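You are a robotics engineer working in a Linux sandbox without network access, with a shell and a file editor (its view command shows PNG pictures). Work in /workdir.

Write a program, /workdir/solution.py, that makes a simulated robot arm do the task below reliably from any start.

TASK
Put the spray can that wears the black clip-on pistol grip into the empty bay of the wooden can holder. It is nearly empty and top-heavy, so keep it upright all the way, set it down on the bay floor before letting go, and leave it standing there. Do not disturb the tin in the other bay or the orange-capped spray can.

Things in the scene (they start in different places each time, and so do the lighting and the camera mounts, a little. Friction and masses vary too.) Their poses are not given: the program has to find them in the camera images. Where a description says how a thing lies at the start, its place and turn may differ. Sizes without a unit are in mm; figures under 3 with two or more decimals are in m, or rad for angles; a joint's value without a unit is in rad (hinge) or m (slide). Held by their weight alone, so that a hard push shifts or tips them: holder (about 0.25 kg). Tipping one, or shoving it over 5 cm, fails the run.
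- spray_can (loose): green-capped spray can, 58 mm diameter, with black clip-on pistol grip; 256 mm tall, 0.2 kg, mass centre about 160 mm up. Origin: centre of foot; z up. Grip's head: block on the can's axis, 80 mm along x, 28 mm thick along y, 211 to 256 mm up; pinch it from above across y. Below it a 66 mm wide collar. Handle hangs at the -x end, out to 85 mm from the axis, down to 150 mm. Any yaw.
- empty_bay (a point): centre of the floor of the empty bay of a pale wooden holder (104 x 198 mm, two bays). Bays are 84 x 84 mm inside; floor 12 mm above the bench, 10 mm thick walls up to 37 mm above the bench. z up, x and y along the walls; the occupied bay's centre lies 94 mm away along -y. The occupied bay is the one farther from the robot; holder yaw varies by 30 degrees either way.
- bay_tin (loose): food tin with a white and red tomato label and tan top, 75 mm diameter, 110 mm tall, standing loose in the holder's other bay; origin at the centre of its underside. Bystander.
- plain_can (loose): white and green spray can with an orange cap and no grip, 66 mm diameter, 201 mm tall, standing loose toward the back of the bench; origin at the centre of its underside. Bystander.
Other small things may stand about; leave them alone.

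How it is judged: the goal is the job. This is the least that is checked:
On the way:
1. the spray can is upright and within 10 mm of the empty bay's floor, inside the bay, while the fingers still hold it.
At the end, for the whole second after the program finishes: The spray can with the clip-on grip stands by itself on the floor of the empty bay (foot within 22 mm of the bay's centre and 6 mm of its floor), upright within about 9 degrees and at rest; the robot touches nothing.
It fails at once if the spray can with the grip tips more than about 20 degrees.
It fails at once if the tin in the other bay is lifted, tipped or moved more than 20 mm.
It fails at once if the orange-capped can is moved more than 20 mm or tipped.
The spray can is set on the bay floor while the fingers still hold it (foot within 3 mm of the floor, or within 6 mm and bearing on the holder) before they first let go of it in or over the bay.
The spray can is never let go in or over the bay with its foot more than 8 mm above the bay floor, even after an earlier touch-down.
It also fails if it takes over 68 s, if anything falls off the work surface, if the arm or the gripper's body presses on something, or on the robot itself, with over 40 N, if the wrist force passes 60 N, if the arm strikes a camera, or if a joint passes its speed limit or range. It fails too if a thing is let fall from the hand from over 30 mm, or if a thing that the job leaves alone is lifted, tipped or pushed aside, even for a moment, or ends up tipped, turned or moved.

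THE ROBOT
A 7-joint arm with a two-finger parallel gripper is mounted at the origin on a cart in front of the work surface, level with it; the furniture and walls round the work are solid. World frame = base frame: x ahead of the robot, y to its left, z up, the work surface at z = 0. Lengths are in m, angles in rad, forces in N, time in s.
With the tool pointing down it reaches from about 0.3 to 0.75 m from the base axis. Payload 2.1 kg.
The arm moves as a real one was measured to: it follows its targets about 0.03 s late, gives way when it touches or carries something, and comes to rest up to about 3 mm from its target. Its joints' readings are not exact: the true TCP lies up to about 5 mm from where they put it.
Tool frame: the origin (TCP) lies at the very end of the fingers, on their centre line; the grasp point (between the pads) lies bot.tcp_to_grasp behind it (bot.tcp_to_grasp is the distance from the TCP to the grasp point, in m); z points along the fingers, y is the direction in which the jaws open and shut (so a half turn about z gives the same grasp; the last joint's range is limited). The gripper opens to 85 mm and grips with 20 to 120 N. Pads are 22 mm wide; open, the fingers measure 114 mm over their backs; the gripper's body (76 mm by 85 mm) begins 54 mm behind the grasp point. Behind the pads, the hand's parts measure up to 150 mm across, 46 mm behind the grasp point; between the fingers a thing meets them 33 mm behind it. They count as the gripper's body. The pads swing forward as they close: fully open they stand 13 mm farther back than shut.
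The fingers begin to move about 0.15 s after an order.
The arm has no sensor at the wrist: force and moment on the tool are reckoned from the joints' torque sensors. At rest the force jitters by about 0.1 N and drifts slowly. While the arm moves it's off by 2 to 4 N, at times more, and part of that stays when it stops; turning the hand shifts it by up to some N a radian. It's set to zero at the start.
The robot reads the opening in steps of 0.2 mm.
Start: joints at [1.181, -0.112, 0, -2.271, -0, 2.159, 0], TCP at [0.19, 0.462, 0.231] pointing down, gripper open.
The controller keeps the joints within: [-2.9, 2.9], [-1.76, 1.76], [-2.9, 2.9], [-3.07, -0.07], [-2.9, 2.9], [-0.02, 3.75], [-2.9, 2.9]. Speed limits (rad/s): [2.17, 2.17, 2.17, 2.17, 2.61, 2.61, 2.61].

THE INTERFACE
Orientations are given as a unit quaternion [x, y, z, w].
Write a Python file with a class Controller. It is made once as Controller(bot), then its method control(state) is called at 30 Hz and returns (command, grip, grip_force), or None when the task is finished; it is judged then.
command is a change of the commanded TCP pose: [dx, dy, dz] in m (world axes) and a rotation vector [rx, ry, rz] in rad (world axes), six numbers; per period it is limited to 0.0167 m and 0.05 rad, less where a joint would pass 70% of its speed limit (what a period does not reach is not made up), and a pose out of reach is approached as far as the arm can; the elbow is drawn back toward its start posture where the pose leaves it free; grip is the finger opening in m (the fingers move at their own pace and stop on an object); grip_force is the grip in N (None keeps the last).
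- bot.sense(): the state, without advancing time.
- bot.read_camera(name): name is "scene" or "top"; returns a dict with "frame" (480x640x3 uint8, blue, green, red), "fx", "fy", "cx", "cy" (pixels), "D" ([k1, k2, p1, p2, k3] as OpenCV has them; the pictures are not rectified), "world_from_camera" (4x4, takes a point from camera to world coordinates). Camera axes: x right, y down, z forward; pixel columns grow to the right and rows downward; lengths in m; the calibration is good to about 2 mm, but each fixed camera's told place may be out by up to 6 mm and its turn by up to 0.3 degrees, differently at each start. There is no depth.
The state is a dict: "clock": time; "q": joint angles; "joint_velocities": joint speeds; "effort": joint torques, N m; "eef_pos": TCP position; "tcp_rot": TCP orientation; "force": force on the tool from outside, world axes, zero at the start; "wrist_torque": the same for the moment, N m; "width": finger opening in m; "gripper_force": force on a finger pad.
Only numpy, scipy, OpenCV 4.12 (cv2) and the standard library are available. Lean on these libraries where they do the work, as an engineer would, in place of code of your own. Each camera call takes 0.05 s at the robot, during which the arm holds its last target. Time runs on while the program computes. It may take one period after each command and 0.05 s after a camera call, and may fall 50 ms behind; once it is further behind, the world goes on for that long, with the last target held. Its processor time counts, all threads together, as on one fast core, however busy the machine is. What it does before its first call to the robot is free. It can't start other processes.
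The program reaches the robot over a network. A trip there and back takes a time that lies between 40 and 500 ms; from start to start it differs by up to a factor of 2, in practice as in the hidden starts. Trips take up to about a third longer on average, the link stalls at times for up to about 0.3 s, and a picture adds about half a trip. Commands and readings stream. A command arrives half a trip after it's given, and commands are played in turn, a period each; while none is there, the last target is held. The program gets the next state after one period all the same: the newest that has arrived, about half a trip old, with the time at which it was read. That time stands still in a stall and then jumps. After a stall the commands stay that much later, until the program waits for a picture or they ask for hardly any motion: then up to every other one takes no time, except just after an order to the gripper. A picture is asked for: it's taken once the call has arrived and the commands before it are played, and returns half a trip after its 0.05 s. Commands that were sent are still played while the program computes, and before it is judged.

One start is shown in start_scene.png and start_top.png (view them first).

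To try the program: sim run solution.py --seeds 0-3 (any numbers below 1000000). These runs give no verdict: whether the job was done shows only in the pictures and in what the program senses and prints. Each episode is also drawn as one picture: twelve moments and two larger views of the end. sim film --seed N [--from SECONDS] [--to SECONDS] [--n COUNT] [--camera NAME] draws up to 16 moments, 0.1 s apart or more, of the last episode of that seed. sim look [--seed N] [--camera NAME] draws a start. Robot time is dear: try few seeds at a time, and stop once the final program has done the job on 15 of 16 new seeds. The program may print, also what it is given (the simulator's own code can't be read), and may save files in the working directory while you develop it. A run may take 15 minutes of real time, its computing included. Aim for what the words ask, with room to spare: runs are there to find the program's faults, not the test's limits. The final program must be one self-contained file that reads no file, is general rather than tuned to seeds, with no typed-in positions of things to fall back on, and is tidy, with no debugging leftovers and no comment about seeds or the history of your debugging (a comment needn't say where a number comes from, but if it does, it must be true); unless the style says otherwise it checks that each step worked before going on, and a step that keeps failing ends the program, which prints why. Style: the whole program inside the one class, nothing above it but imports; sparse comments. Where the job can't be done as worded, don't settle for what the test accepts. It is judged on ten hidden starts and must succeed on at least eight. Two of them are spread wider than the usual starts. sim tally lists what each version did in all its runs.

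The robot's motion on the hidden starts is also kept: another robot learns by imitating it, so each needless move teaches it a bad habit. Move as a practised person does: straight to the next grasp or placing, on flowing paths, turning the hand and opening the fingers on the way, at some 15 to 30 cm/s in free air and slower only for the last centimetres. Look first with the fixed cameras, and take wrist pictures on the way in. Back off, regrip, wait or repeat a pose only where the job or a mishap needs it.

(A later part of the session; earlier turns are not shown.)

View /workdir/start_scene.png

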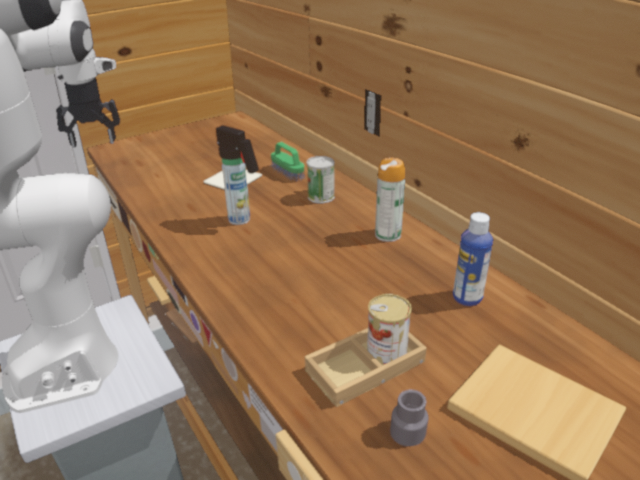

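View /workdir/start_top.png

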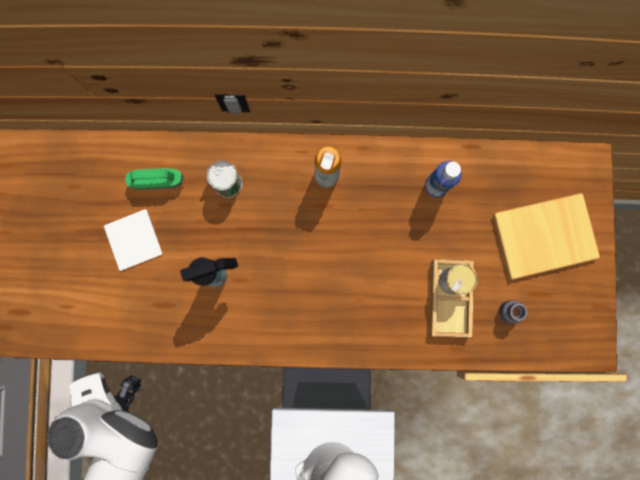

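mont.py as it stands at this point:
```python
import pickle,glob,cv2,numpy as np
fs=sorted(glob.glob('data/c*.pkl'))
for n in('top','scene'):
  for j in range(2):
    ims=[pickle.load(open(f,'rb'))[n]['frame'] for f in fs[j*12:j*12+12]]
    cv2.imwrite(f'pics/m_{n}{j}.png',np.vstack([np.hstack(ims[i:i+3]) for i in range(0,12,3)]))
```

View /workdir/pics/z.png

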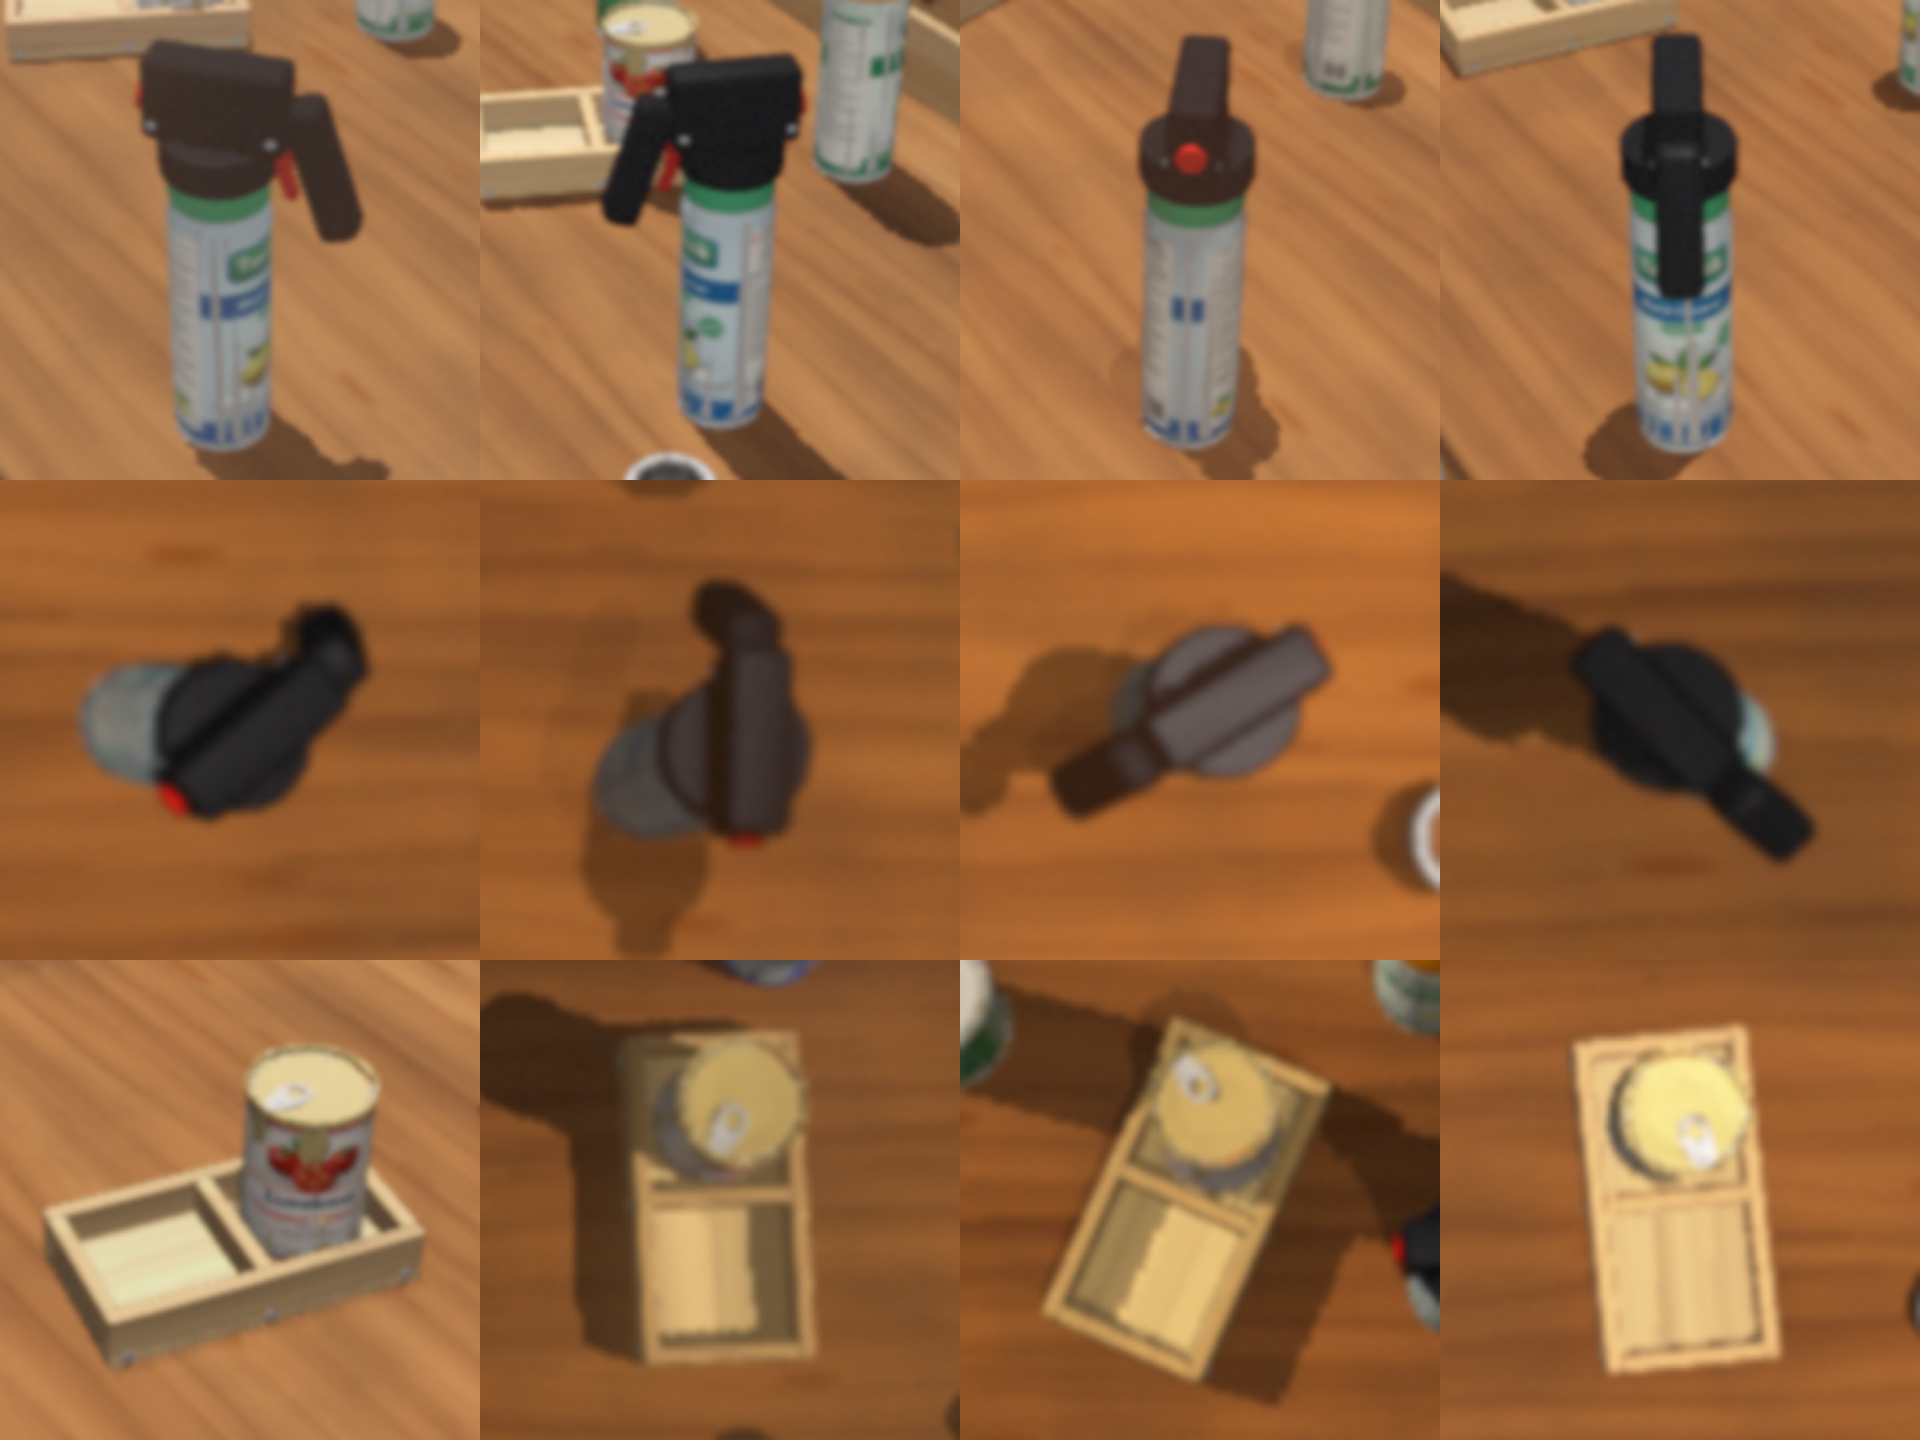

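```bash
cd /workdir; cat > solution.py <<'E'
import itertools

import cv2
import numpy as np
from scipy.interpolate import BPoly
from scipy.ndimage import gaussian_filter1d
from scipy.spatial.transform import Rotation


class Controller:
    """Stands the pistol-grip spray can in the empty bay. Poses of things are (x, y, z, yaw)."""

    DT = 1 / 30
    UP = np.array([0.0, 0.0, 1.0])
    CAN_RADIUS, HANDLE_REACH, HANDLE_LOW = 0.029, 0.085, 0.150
    FLOOR, RIM, BAY_PITCH, TIN_TOP = 0.012, 0.037, 0.094, 0.122
    GRASP_Z = 0.221
    HOVER = 0.060
    OPEN, PINCH, GRIP_FORCE = 0.066, 0.020, 50.0
    CELL = 0.004
    AREA = np.array([[0.16, -0.64], [0.88, 0.64]])

    class Failure(Exception):
        pass

    def __init__(self, bot):
        self.bot = bot
        self.state = bot.sense()
        self.pos = np.array(self.state["eef_pos"])
        self.rot = Rotation.from_quat(self.state["tcp_rot"])
        self.grip = 0.085
        self.steps = self.job()

    def control(self, state):
        self.state = state
        try:
            return next(self.steps, None)
        except self.Failure as why:
            print("Stopped:", why)
            return None

    # Shapes

    @staticmethod
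    def cylinder(radius, low, high, y=0.0):
        turn = np.linspace(0, 2 * np.pi, 32, endpoint=False)
        return np.array([[radius * np.cos(a), y + radius * np.sin(a), z] for z in (low, high) for a in turn])

    @staticmethod
    def box(xs, ys, zs):
        return np.array(list(itertools.product(xs, ys, zs)))

    @staticmethod
    def placed(points, pose):
        return Rotation.from_euler("z", pose[3]).apply(points) + pose[:3]

    def can_parts(self, pose):
        profile = [(-0.036, 0.218), (-0.056, 0.226), (-0.085, 0.158), (-0.065, 0.150)]
        parts = [self.cylinder(self.CAN_RADIUS, 0.001, 0.19),
                 self.cylinder(0.033, 0.187, 0.211),
                 self.box((-0.04, 0.04), (-0.014, 0.014), (0.211, 0.255)),
                 np.array([[x, y, z] for x, z in profile for y in (-0.012, 0.012)])]
        return [self.placed(part, pose) for part in parts]

    def holder_parts(self, pose):
        parts = [self.box((-0.052, 0.052), (-0.146, 0.052), (0.0, self.RIM)),
                 self.cylinder(0.042, self.FLOOR, self.TIN_TOP, -self.BAY_PITCH)]
        return [self.placed(part, pose) for part in parts]

    # Vision

    def look(self, name):
        shot = self.bot.read_camera(name)
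        K = np.array([[shot["fx"], 0, shot["cx"]], [0, shot["fy"], shot["cy"]], [0, 0, 1]])
        image = cv2.undistort(shot["frame"], K, np.asarray(shot["D"])).astype(np.float32)
        blue, green, red = cv2.split(cv2.GaussianBlur(image, (0, 0), 0.6))
        mount = np.asarray(shot["world_from_camera"])
        return {"P": K @ np.linalg.inv(mount)[:3], "eye": mount[:3, 3], "green": green, "red": red,
                "cool": blue - red, "blueness": (blue + 1) / (red + 1), "paleness": (green + 1) / (red + 1)}

    @staticmethod
    def project(view, points):
        h = points @ view["P"][:, :3].T + view["P"][:, 3]
        return h[..., :2] / h[..., 2:]

    def plan_view(self, view, image, z, cell):
        """The image laid on the level plane at height z: rows along x, columns along y."""
        (x0, y0), (rows, cols) = self.AREA[0], np.round((self.AREA[1] - self.AREA[0]) / cell).astype(int)
        H = view["P"] @ np.array([[0, cell, x0], [cell, 0, y0], [0, 0, z], [0, 0, 1]])
        return cv2.warpPerspective(image, H, (cols, rows), flags=cv2.INTER_LINEAR | cv2.WARP_INVERSE_MAP)

    def bench_level(self, view, channel):
        return np.median(self.plan_view(view, view[channel], 0.0, 0.02)[6:-4])

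    def silhouette(self, view, parts, grow=0):
        mask = np.zeros(view["red"].shape, np.uint8)
        for part in parts:
            hull = cv2.convexHull(np.round(16 * self.project(view, part)).astype(np.int32))
            cv2.fillConvexPoly(mask, hull, 1, shift=4)
        return cv2.dilate(mask, np.ones((2 * grow + 1,) * 2, np.uint8))

    def edge_samples(self, view, loop, hidden_by):
        """Points round a convex loop that no part hides, and the outward normals in the image."""
        pixels = self.project(view, loop)
        ahead = np.roll(pixels, -1, 0) - pixels
        length = np.linalg.norm(ahead, axis=1) + 1e-9
        ends = np.cumsum(length)
        along = np.arange(1.0, ends[-1], 2.0)
        side = np.searchsorted(ends, along)
        share = 1 - (ends[side] - along) / length[side]
        points = loop[side] + share[:, None] * (np.roll(loop, -1, 0) - loop)[side]
        normals = (ahead[:, ::-1] * [1, -1] / length[:, None])[side]
        seen = self.project(view, points)
        normals *= np.sign(np.sum(normals * (seen - pixels.mean(0)), axis=1))[:, None]
        keep = np.ones(len(points), bool)
        for part in hidden_by:
            hull = cv2.convexHull(self.project(view, part).astype(np.float32))
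            keep &= [cv2.pointPolygonTest(hull, tuple(p), True) < -1 for p in seen]
        return points[keep], normals[keep]

    def can_edges(self, view, pose, count=4):
        parts, found = self.can_parts(pose), []
        for part in parts[:count]:
            order = cv2.convexHull(self.project(view, part).astype(np.float32), returnPoints=False)[:, 0]
            found.append(self.edge_samples(view, part[order], [p for p in parts if p is not part]))
        return [np.concatenate(column) for column in zip(*found)]

    def rim_edges(self, view, pose, hidden_by):
        hidden_by, found = hidden_by + self.holder_parts(pose)[1:], []
        for x, y0, y1, outward in ((0.052, -0.146, 0.052, 1), (0.042, -0.042, 0.042, -1), (0.042, -0.136, -0.052, -1)):
            loop = self.box((-x, x), (y0, y1), (self.RIM,))[[0, 1, 3, 2]]
            points, normals = self.edge_samples(view, self.placed(loop, pose), hidden_by)
            found.append((points, outward * normals))
        return [np.concatenate(column) for column in zip(*found)]

    def fit(self, view, channel, edges, pose, shift, turn):
        """Slides and turns a model until the channel falls across its edges; returns pose and share that do."""
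        pose = np.array(pose, float)
        offsets = np.arange(-30, 30.1, 0.25)
        for zoom in (1.0, 0.35, 0.1):
            points, normals = edges(pose)
            if len(points) < 20:
                return pose, 0.0
            pixels = self.project(view, points)
            lines = (pixels[:, None] + offsets[:, None] * normals[:, None]).astype(np.float32)
            profiles = cv2.remap(view[channel], lines, None, cv2.INTER_LINEAR, borderMode=cv2.BORDER_REPLICATE)
            fall = -4 * gaussian_filter1d(profiles, 1.5 + 3 * zoom, axis=1, order=1)
            merit = np.sqrt(np.maximum(fall, 1))
            motions = ([1.0, 0, 0], [0, 1.0, 0], np.cross(self.UP, points - pose[:3]))
            slopes = np.array([np.sum((self.project(view, points + 1e-3 * np.array(m)) - pixels) * normals, 1)
                               for m in motions]) / 1e-3
            steps = np.linspace(-zoom, zoom, 13)
            trials = self.box(shift * steps, shift * steps, np.unique(turn * steps[::2]))
            at = np.clip(np.rint(4 * (trials @ slopes - offsets[0])).astype(int), 0, len(offsets) - 1)
            rows = np.arange(len(points))
            best = np.argmax(merit[rows, at].sum(1))
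            pose[[0, 1, 3]] += trials[best]
        return pose, np.mean(fall[rows, at[best]] > 5)

    def fit_can(self, view, pose, turn=0.15, count=4):
        return self.fit(view, "cool", lambda p: self.can_edges(view, p, count), pose, 0.024, turn)

    def fit_holder(self, view, pose, hidden_by, turn=0.08):
        return self.fit(view, "green", lambda p: self.rim_edges(view, p, hidden_by), pose, 0.021, turn)

    def candidates(self, plan, parts_at, yaws, count):
        """Poses within reach at which a footprint best fills the plan and is surrounded by nothing."""
        half, scores = 42, []
        for yaw in yaws:
            inside = np.zeros((2 * half + 1,) * 2, np.uint8)
            for part in parts_at(np.array([0, 0, 0, yaw])):
                cv2.fillConvexPoly(inside, cv2.convexHull(np.rint(part[:, 1::-1] / self.CELL + half).astype(np.int32)), 1)
            ring = cv2.dilate(inside, cv2.getStructuringElement(cv2.MORPH_ELLIPSE, (9, 9))) - inside
            kernel = inside / inside.sum() - 0.7 * ring / ring.sum()
            scores.append(cv2.filter2D(plan, -1, kernel.astype(np.float32), borderType=cv2.BORDER_CONSTANT))
        best, which = np.max(scores, 0), np.argmax(scores, 0)
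        spots = self.AREA[0] + self.CELL * np.stack(np.indices(plan.shape), -1)
        best[np.abs(np.linalg.norm(spots, axis=2) - 0.53) > 0.27] = -1
        found = []
        for _ in range(count):
            cell = np.unravel_index(np.argmax(best), best.shape)
            found.append((best[cell], np.array([*spots[cell], 0.0, yaws[which[cell]]])))
            best[np.linalg.norm(spots - spots[cell], axis=2) < 0.06] = -1
        return [pose for score, pose in found if score >= 0.6 * found[0][0]]

    def fuse(self, views, poses):
        """Averages the cameras' estimates; an oblique view counts for less along its line of sight."""
        weights = []
        for view, pose in zip(views, poses):
            ray = pose[:3] - view["eye"]
            ray /= np.linalg.norm(ray)
            weights.append(np.eye(2) - np.outer(ray[:2], ray[:2]))
        xy = np.linalg.solve(sum(weights), sum(w @ p[:2] for w, p in zip(weights, poses)))
        return np.array([*xy, *poses[0][2:]])

    def find_can(self, top, scene):
        dark = np.clip((0.85 - top["red"] / self.bench_level(top, "red")) / 0.25, 0, 1)
        grey = np.clip((top["blueness"] - self.bench_level(top, "blueness") - 0.08) / 0.2, 0, 1)
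        plan = self.plan_view(top, dark * grey, 0.215, self.CELL)
        results = []
        for guess in self.candidates(plan, lambda p: self.can_parts(p)[1:], np.radians(np.arange(0, 360, 12)), 4):
            above, score_above = self.fit_can(top, guess, 0.25)
            aside, score_aside = self.fit_can(scene, above, 0.0)
            results.append((score_above + score_aside, above, aside))
        score, above, aside = max(results, key=lambda r: r[0], default=(0, None, None))
        self.dbg = (sorted([round(r[0], 2) for r in results])[::-1], above, aside)
        if score < 1.1:
            raise self.Failure("the spray can with the grip was not found")
        return self.fuse((top, scene), (above, aside))

    def find_bay(self, top, scene, can):
        pale = np.clip((top["paleness"] - self.bench_level(top, "paleness") - 0.06) / 0.08, 0, 1)
        plan = self.plan_view(top, pale, self.RIM, self.CELL)
        hidden_by, results = self.can_parts(can), []
        for guess in self.candidates(plan, lambda p: self.holder_parts(p)[:1], np.radians(np.arange(30, 151, 6)), 3):
            above, score_above = self.fit_holder(top, guess, hidden_by)
            aside, score_aside = self.fit_holder(scene, above, hidden_by, 0.0)
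            results.append((score_above + score_aside, above, aside))
        score, above, aside = max(results, key=lambda r: r[0], default=(0, None, None))
        self.dbg = (sorted([round(r[0], 2) for r in results])[::-1], above, aside)
        if score < 0.8:
            raise self.Failure("the holder was not found")
        return self.fuse((top, scene), (above, aside))

    def job(self):
        yield
E
cat > off.py <<'E'
import pickle,glob,cv2,numpy as np,time,sys
from solution import Controller
np.set_printoptions(precision=3,suppress=True,linewidth=200)
cv2.setNumThreads(1)
class Bot:
    def __init__(s,f): s.d=pickle.load(open(f,'rb'))
    def sense(s): return dict(eef_pos=np.array([.19,.462,.231]),tcp_rot=[.8307,.5568,0,0],q=np.array([1.181,-.112,0,-2.271,0,2.159,0]))
    def read_camera(s,n): return s.d[n]
def tile(c,bot,n,v,pts,S=240):
    d=bot.d[n];K=np.array([[d['fx'],0,d['cx']],[0,d['fy'],d['cy']],[0,0,1]])
    im=cv2.undistort(d['frame'],K,d['D']);px=c.project(v,pts);m=(px.max(0)+px.min(0))/2;r=(px.max(0)-px.min(0)).max()/2+8
    k=S/2/r;M=np.array([[k,0,S/2-k*m[0]],[0,k,S/2-k*m[1]]]);t=cv2.warpAffine(im,M,(S,S),flags=cv2.INTER_CUBIC)
    for p in px@M[:,:2].T+M[:,2]: cv2.circle(t,(int(p[0]*16),int(p[1]*16)),12,(255,255,0),-1,shift=4)
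    return t
if __name__=='__main__':
  T=[]
  for f in sorted(glob.glob('data/c*.pkl')):
    b=Bot(f);c=Controller(b);t=time.process_time();top,sc=c.look('top'),c.look('scene')
    can=c.find_can(top,sc);d1=c.dbg;bay=c.find_bay(top,sc,can);d2=c.dbg
    print(f[6:9],can,np.array(d1[0]),(1e3*(d1[2]-d1[1])[:2]).round(1),'|',bay,np.array(d2[0]),(1e3*(d2[2]-d2[1])[:2]).round(1),round(time.process_time()-t,2))
    h=c.can_parts(can)
    T.append(np.hstack([tile(c,b,'top',top,c.can_edges(top,d1[1])[0]),tile(c,b,'scene',sc,c.can_edges(sc,d1[2])[0]),tile(c,b,'top',top,c.rim_edges(top,d2[1],h)[0]),tile(c,b,'scene',sc,c.rim_edges(sc,d2[2],h)[0])]))
  for j in range(len(T)//12): cv2.imwrite(f'pics/f{j}.png',np.vstack([np.hstack(T[i:i+2]) for i in range(12*j,12*j+12,2)]))
E
OPENBLAS_NUM_THREADS=1 python3 off.py
```

```text
000 [0.556 0.204 0.    5.483] [1.73 0.95 0.49 0.37] [ 7.8 -6.4] | [ 0.598 -0.098  0.     2.024] [1.6  0.63] [  5.4 -10.1] 0.33
001 [ 0.395 -0.255  0.     2.269] [1.85 0.94 0.4  0.17] [-1.4  1.8] | [0.546 0.21  0.    1.079] [1.56 0.64] [1.  6.3] 0.3
002 [ 0.503 -0.187  0.     5.931] [1.74 0.99 0.39 0.34] [-8.8  1.4] | [0.547 0.144 0.    1.157] [1.62 0.63] [-7.3  4.4] 0.29
003 [0.335 0.294 0.    3.233] [1.84 0.55 0.38 0.37] [-3.6 -3.6] | [ 0.42  -0.124  0.     1.658] [1.62 0.64 0.63] [-1.2  4. ] 0.32
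004 [0.566 0.169 0.    5.697] [1.84 0.49 0.4  0.29] [-1.6 -1.2] | [ 0.464 -0.233  0.     1.352] [1.62 0.62] [ 0.4 -1.9] 0.3
005 [ 0.566 -0.1    0.     5.483] [1.63 0.56 0.42 0.31] [ 3.6 -1.8] | [0.437 0.208 0.    1.143] [1.51 0.62] [-0.9 -1.9] 0.3
Traceback (most recent call last):
  File "/workdir/off.py", line 19, in <module>
    can=c.find_can(top,sc);d1=c.dbg;bay=c.find_bay(top,sc,can);d2=c.dbg
  File "/workdir/solution.py", line 208, in find_can
    raise self.Failure("the spray can with the grip was not found")
solution.Controller.Failure: the spray can with the grip was not found
```

```bash
cd /workdir; cat > t.py <<'E'
from off import *
R=[]
for i in (6,10,19,15):
    b=Bot(f'data/c{i:03d}.pkl');c=Controller(b);top=c.look('top')
    dark = np.clip((0.85 - top["red"] / c.bench_level(top, "red")) / 0.25, 0, 1)
    grey = np.clip((top["blueness"] - c.bench_level(top, "blueness") - 0.08) / 0.2, 0, 1)
    g2=np.clip((0.6-top['cool']/c.bench_level(top,'cool'))/0.35,0,1)
    R.append(np.hstack([c.plan_view(top,x,.215,.004)[::-1,::-1] for x in(dark*grey,dark*g2)]))
    if i==6:
        print(c.bench_level(top,'blueness'))
        for g in c.candidates(c.plan_view(top,dark*grey,.215,.004), lambda p: c.can_parts(p)[1:], np.radians(np.arange(0, 360, 12)), 4): print(g,c.fit_can(top,g,.25))
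cv2.imwrite('pics/z.png',cv2.resize(np.vstack(R)*255,None,fx=1.7,fy=1.7))
E
python3 t.py
```

View /workdir/pics/z.png

```text
0.2970637
[0.26  0.508 0.    4.608] (array([0.238, 0.536, 0.   , 4.324]), np.float64(0.27380952380952384))
[ 0.716 -0.232  0.     1.885] (array([ 0.737, -0.253,  0.   ,  2.052]), np.float64(0.5217391304347826))
[ 0.54  -0.252  0.     5.027] (array([ 0.547, -0.262,  0.   ,  4.972]), np.float64(0.4383561643835616))
[0.18  0.492 0.    4.817] (array([0.193, 0.523, 0.   , 5.071]), np.float64(0.16216216216216217))
[ WARN:0@0.477] global loadsave.cpp:1063 imwrite_ Unsupported depth image for selected encoder is fallbacked to CV_8U.
```

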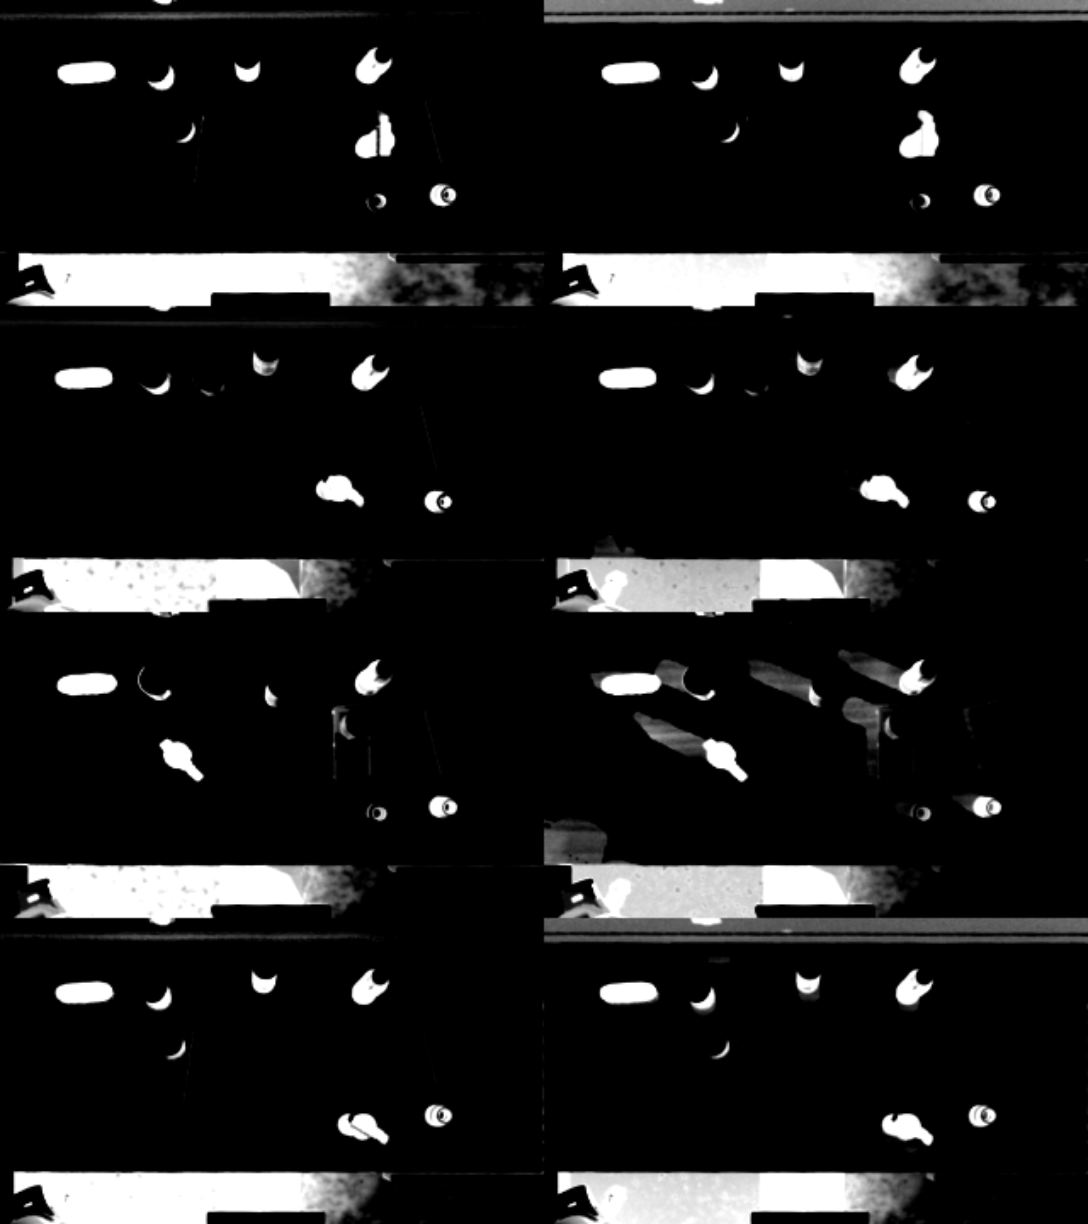

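```bash
cd /workdir; cat > ed.py <<'E'
s=open('solution.py').read()
a=s.index('    def candidates(');b=s.index('    def fuse(')
s=s[:a]+'''    def blobs(self, view, image, z, size, count):
        """Places within reach where the image shows a patch of about this size at height z."""
        plan, sigma = self.plan_view(view, image, z, self.CELL), size / 3 / self.CELL
        strength = cv2.GaussianBlur(plan, (0, 0), sigma) - cv2.GaussianBlur(plan, (0, 0), 2 * sigma)
        spots = self.AREA[0] + self.CELL * np.stack(np.indices(plan.shape), -1)
        strength[np.abs(np.linalg.norm(spots, axis=2) - 0.53) > 0.26] = -1
        for _ in range(count):
            spot = spots[np.unravel_index(np.argmax(strength), plan.shape)]
            strength[np.linalg.norm(spots - spot, axis=2) < size] = -1
            yield spot

    def match(self, view, image, spot, z, parts_at, yaws):
        """Score and pose of the silhouette near a spot that best matches the image."""
        centre = self.project(view, np.array([*spot, z]))
        window, found = cv2.getRectSubPix(image, (181, 181), tuple(np.rint(centre))), []
        crop = {"P": np.array([[1, 0, 60 - np.rint(centre[0])], [0, 1, 60 - np.rint(centre[1])], [0, 0, 1]]) @ view["P"],
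                "red": window[:121, :121]}
        to_world = np.linalg.inv(self.project(view, [*spot, z] + 1e-3 * np.eye(3)[:2]) - centre) * 1e-3
        for yaw in yaws:
            parts = parts_at(np.array([*spot, 0, yaw]))
            inside = self.silhouette(crop, parts)
            ring = cv2.dilate(inside, np.ones((9, 9), np.uint8)) - inside
            kernel = (inside / inside.sum() - ring / ring.sum()).astype(np.float32)
            _, score, _, corner = cv2.minMaxLoc(cv2.matchTemplate(window, kernel, cv2.TM_CCORR))
            found.append((score, np.array([*(spot + (np.array(corner) - 30) @ to_world), 0, yaw])))
        return max(found, key=lambda f: f[0])

'''+s[b:]
a=s.index('    def find_can(');b=s.index('    def job(')
s=s[:a]+'''    def best_fit(self, name, views, matches, fit, least):
        """Refines the best matches in the top view, confirms them in the scene view and keeps one."""
        results = []
        for _, guess in sorted(matches, key=lambda m: -m[0])[:3]:
            above, score_above = fit(views[0], guess, 0.2)
            aside, score_aside = fit(views[1], above, 0.0)
            results.append((score_above + score_aside, above, aside))
        score, above, aside = max(results, key=lambda r: r[0])
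        self.dbg = (sorted([round(r[0], 2) for r in results])[::-1], above, aside, sorted([round(m[0], 2) for m in matches])[::-1][:3])
        if score < least:
            raise self.Failure(f"the {name} was not found in the pictures")
        return self.fuse(views, (above, aside))

    def find_can(self, top, scene):
        grey = np.clip((0.6 - top["cool"] / self.bench_level(top, "cool")) / 0.35, 0, 1)
        dark = np.clip((0.85 - top["red"] / self.bench_level(top, "red")) / 0.25, 0, 1)
        matches = [self.match(top, grey, spot, 0.215, self.can_parts, np.radians(np.arange(0, 360, 15)))
                   for spot in self.blobs(top, grey * dark, 0.215, 0.075, 7)]
        return self.best_fit("spray can with the grip", (top, scene), matches, self.fit_can, 1.2)

    def find_bay(self, top, scene, can):
        pale = np.clip((top["paleness"] - self.bench_level(top, "paleness") - 0.06) / 0.08, 0, 1)

        def about_middle(pose):
            return self.holder_parts(np.array([*self.placed([0, self.BAY_PITCH / 2, 0], pose), pose[3]]))

        matches = []
        for spot in self.blobs(top, pale, self.RIM, 0.13, 5):
            score, middle = self.match(top, pale, spot, self.RIM, about_middle, np.radians(np.arange(30, 151, 8)))
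            matches.append((score, np.array([*self.placed([0, self.BAY_PITCH / 2, 0], middle), middle[3]])))
        hidden_by = self.can_parts(can)
        return self.best_fit("holder", (top, scene), matches, lambda *a: self.fit_holder(*a, hidden_by), 1.0)

'''+s[b:]
s=s.replace("def fit_can(self, view, pose, turn=0.15, count=4)","def fit_can(self, view, pose, turn, count=4)").replace("pose, hidden_by, turn=0.08)","pose, turn, hidden_by)")
open('solution.py','w').write(s)
E
python3 ed.py; sed -i 's/np.array(d1\[0\]),/np.array(d1[0]),np.array(d1[3]),/; s/np.array(d2\[0\]),/np.array(d2[0]),np.array(d2[3]),/' off.py; OPENBLAS_NUM_THREADS=1 python3 off.py
```

View /workdir/pics/f0.png

View /workdir/pics/f1.png

```text
000 [0.556 0.203 0.    5.474] [1.75 1.07 0.38] [0.83 0.72 0.38] [ 7.6 -6.2] | [ 0.599 -0.098  0.     2.019] [1.59 0.63 0.4 ] [0.93 0.59 0.55] [ 4.7 -9.6] 0.57
001 [ 0.395 -0.255  0.     2.266] [1.85 1.   0.7 ] [0.85 0.69 0.68] [-1.8  1.8] | [0.546 0.21  0.    1.075] [1.55 0.63 0.35] [0.95 0.59 0.54] [1.6 5.4] 0.57
002 [ 0.503 -0.187  0.     5.925] [1.77 0.96 0.87] [0.8  0.64 0.64] [-9.4  1.6] | [0.547 0.144 0.    1.155] [1.61 0.62 0.54] [0.89 0.6  0.54] [-6.5  4.4] 0.56
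003 [0.335 0.294 0.    3.222] [1.82 1.02 0.75] [0.76 0.71 0.58] [-3.6 -3.6] | [ 0.42  -0.124  0.     1.657] [1.61 0.63 0.53] [0.95 0.6  0.55] [-1.9  3.9] 0.57
004 [0.566 0.168 0.    5.693] [1.83 1.03 0.79] [0.84 0.69 0.38] [-1.8 -3.6] | [ 0.464 -0.233  0.     1.355] [1.62 0.64 0.63] [0.94 0.6  0.55] [ 0.5 -1.9] 0.55
005 [ 0.566 -0.1    0.     5.488] [1.63 1.04 0.84] [0.87 0.71 0.39] [ 3.6 -1.8] | [0.437 0.208 0.    1.142] [1.52 0.63 0.53] [0.88 0.6  0.55] [-0.9 -1.9] 0.56
006 [ 0.547 -0.259  0.     3.098] [1.81 1.01 0.87] [0.82 0.71 0.36] [2.2 7.2] | [0.501 0.25  0.    1.441] [1.65 0.62 0.38] [0.88 0.6  0.55] [1.9 8.6] 0.57
007 [0.429 0.163 0.    2.641] [1.76 1.04 0.91] [0.87 0.7  0.38] [-5.2 -2.4] | [ 0.374 -0.275  0.     1.301] [1.52 0.63 0.58] [0.9  0.6  0.54] [-8.2 -1.2] 0.55
008 [0.509 0.25  0.    5.82 ] [1.79 1.21 1.06] [0.84 0.72 0.39] [-5.8 11. ] | [ 0.635 -0.063  0.     1.847] [1.62 0.66 0.63] [0.89 0.6  0.55] [-6.1  6.6] 0.53
009 [ 0.423 -0.25   0.     4.014] [1.99 1.02 0.66] [0.83 0.71 0.38] [ 4.8 -1. ] | [0.461 0.285 0.    1.853] [1.65 0.64 0.41] [0.89 0.6  0.54] [ 3.1 -2.6] 0.54
010 [ 0.451 -0.159  0.     1.061] [1.92 0.9  0.39] [0.83 0.69 0.38] [6.2 2.6] | [0.648 0.181 0.    1.215] [1.61 0.64 0.37] [0.93 0.59 0.54] [6.7 7. ] 0.54
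011 [0.547 0.375 0.    0.348] [1.77 1.07 0.38] [0.81 0.71 0.37] [ -2.8 -11.4] | [ 0.523 -0.144  0.     1.252] [1.63 0.62 0.62] [0.94 0.6  0.55] [-2.3 -8.6] 0.54
012 [ 0.582 -0.232  0.     4.219] [1.76 1.01 0.74] [0.86 0.69 0.57] [-1.  -3.6] | [0.458 0.168 0.    1.099] [1.63 0.62 0.53] [0.95 0.59 0.54] [-0.4 -5.1] 0.54
013 [0.509 0.313 0.    0.023] [1.76 1.01 0.39] [0.81 0.7  0.38] [-4.2 -0.8] | [ 0.477 -0.097  0.     1.331] [1.63 0.63 0.59] [0.94 0.59 0.55] [-6.1 -0.4] 0.55
014 [0.502 0.288 0.    1.839] [1.8  1.02 0.47] [0.84 0.68 0.39] [3.2 8.2] | [ 0.488 -0.153  0.     1.937] [1.65 0.62 0.46] [0.94 0.59 0.55] [0.4 1.9] 0.57
015 [ 0.389 -0.219  0.     1.047] [1.99 1.02 0.9 ] [0.82 0.7  0.35] [ 5.4 -2.2] | [0.508 0.272 0.    1.435] [1.63 0.62 0.39] [0.88 0.59 0.54] [4.2 0.7] 0.57
016 [ 0.462 -0.145  0.     5.266] [1.7  1.05 0.31] [0.82 0.71 0.36] [ 0.8 -7.2] | [0.48  0.263 0.    1.112] [1.49 0.63 0.38] [0.93 0.6  0.54] [ 2.8 -3.9] 0.56
017 [0.607 0.143 0.    2.505] [1.76 1.06 0.71] [0.83 0.73 0.58] [6. 7.] | [ 0.547 -0.189  0.     1.421] [1.64 0.62 0.36] [0.89 0.6  0.54] [4.4 6.7] 0.56
018 [0.379 0.274 0.    2.416] [1.74 0.96 0.31] [0.81 0.71 0.36] [ 1.  -7.6] | [ 0.416 -0.094  0.     1.162] [1.59 0.63 0.39] [0.88 0.59 0.55] [ 1.9 -9.4] 0.57
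019 [0.543 0.222 0.    0.762] [1.7  0.92 0.49] [0.84 0.68 0.39] [4.2 3.8] | [ 0.538 -0.233  0.     1.597] [1.57 0.63 0.53] [0.92 0.54 0.51] [4.4 4.4] 0.55
020 [ 0.496 -0.103  0.     3.523] [1.82 1.02 0.37] [0.8  0.69 0.41] [2. 5.] | [0.403 0.167 0.    1.162] [1.53 0.63 0.38] [0.88 0.6  0.54] [-0.4  7.9] 0.56
021 [0.478 0.33  0.    0.614] [1.83 1.   0.34] [0.8  0.68 0.38] [-14.  -15.4] | [ 0.474 -0.067  0.     1.132] [1.61 0.63 0.54] [0.91 0.59 0.54] [-14.5  -9.6] 0.54
022 [0.47  0.065 0.    5.534] [1.69 1.   0.87] [0.85 0.7  0.37] [-4.6 -2.2] | [ 0.493 -0.113  0.     1.72 ] [1.65 0.66 0.63] [0.88 0.6  0.55] [-5.8 -1.8] 0.54
023 [ 0.587 -0.022  0.     1.674] [1.67 0.96 0.76] [0.8  0.71 0.38] [-2.2  5.8] | [0.591 0.161 0.    1.172] [1.64 0.64 0.54] [0.91 0.59 0.54] [-0.5  6.3] 0.53
```

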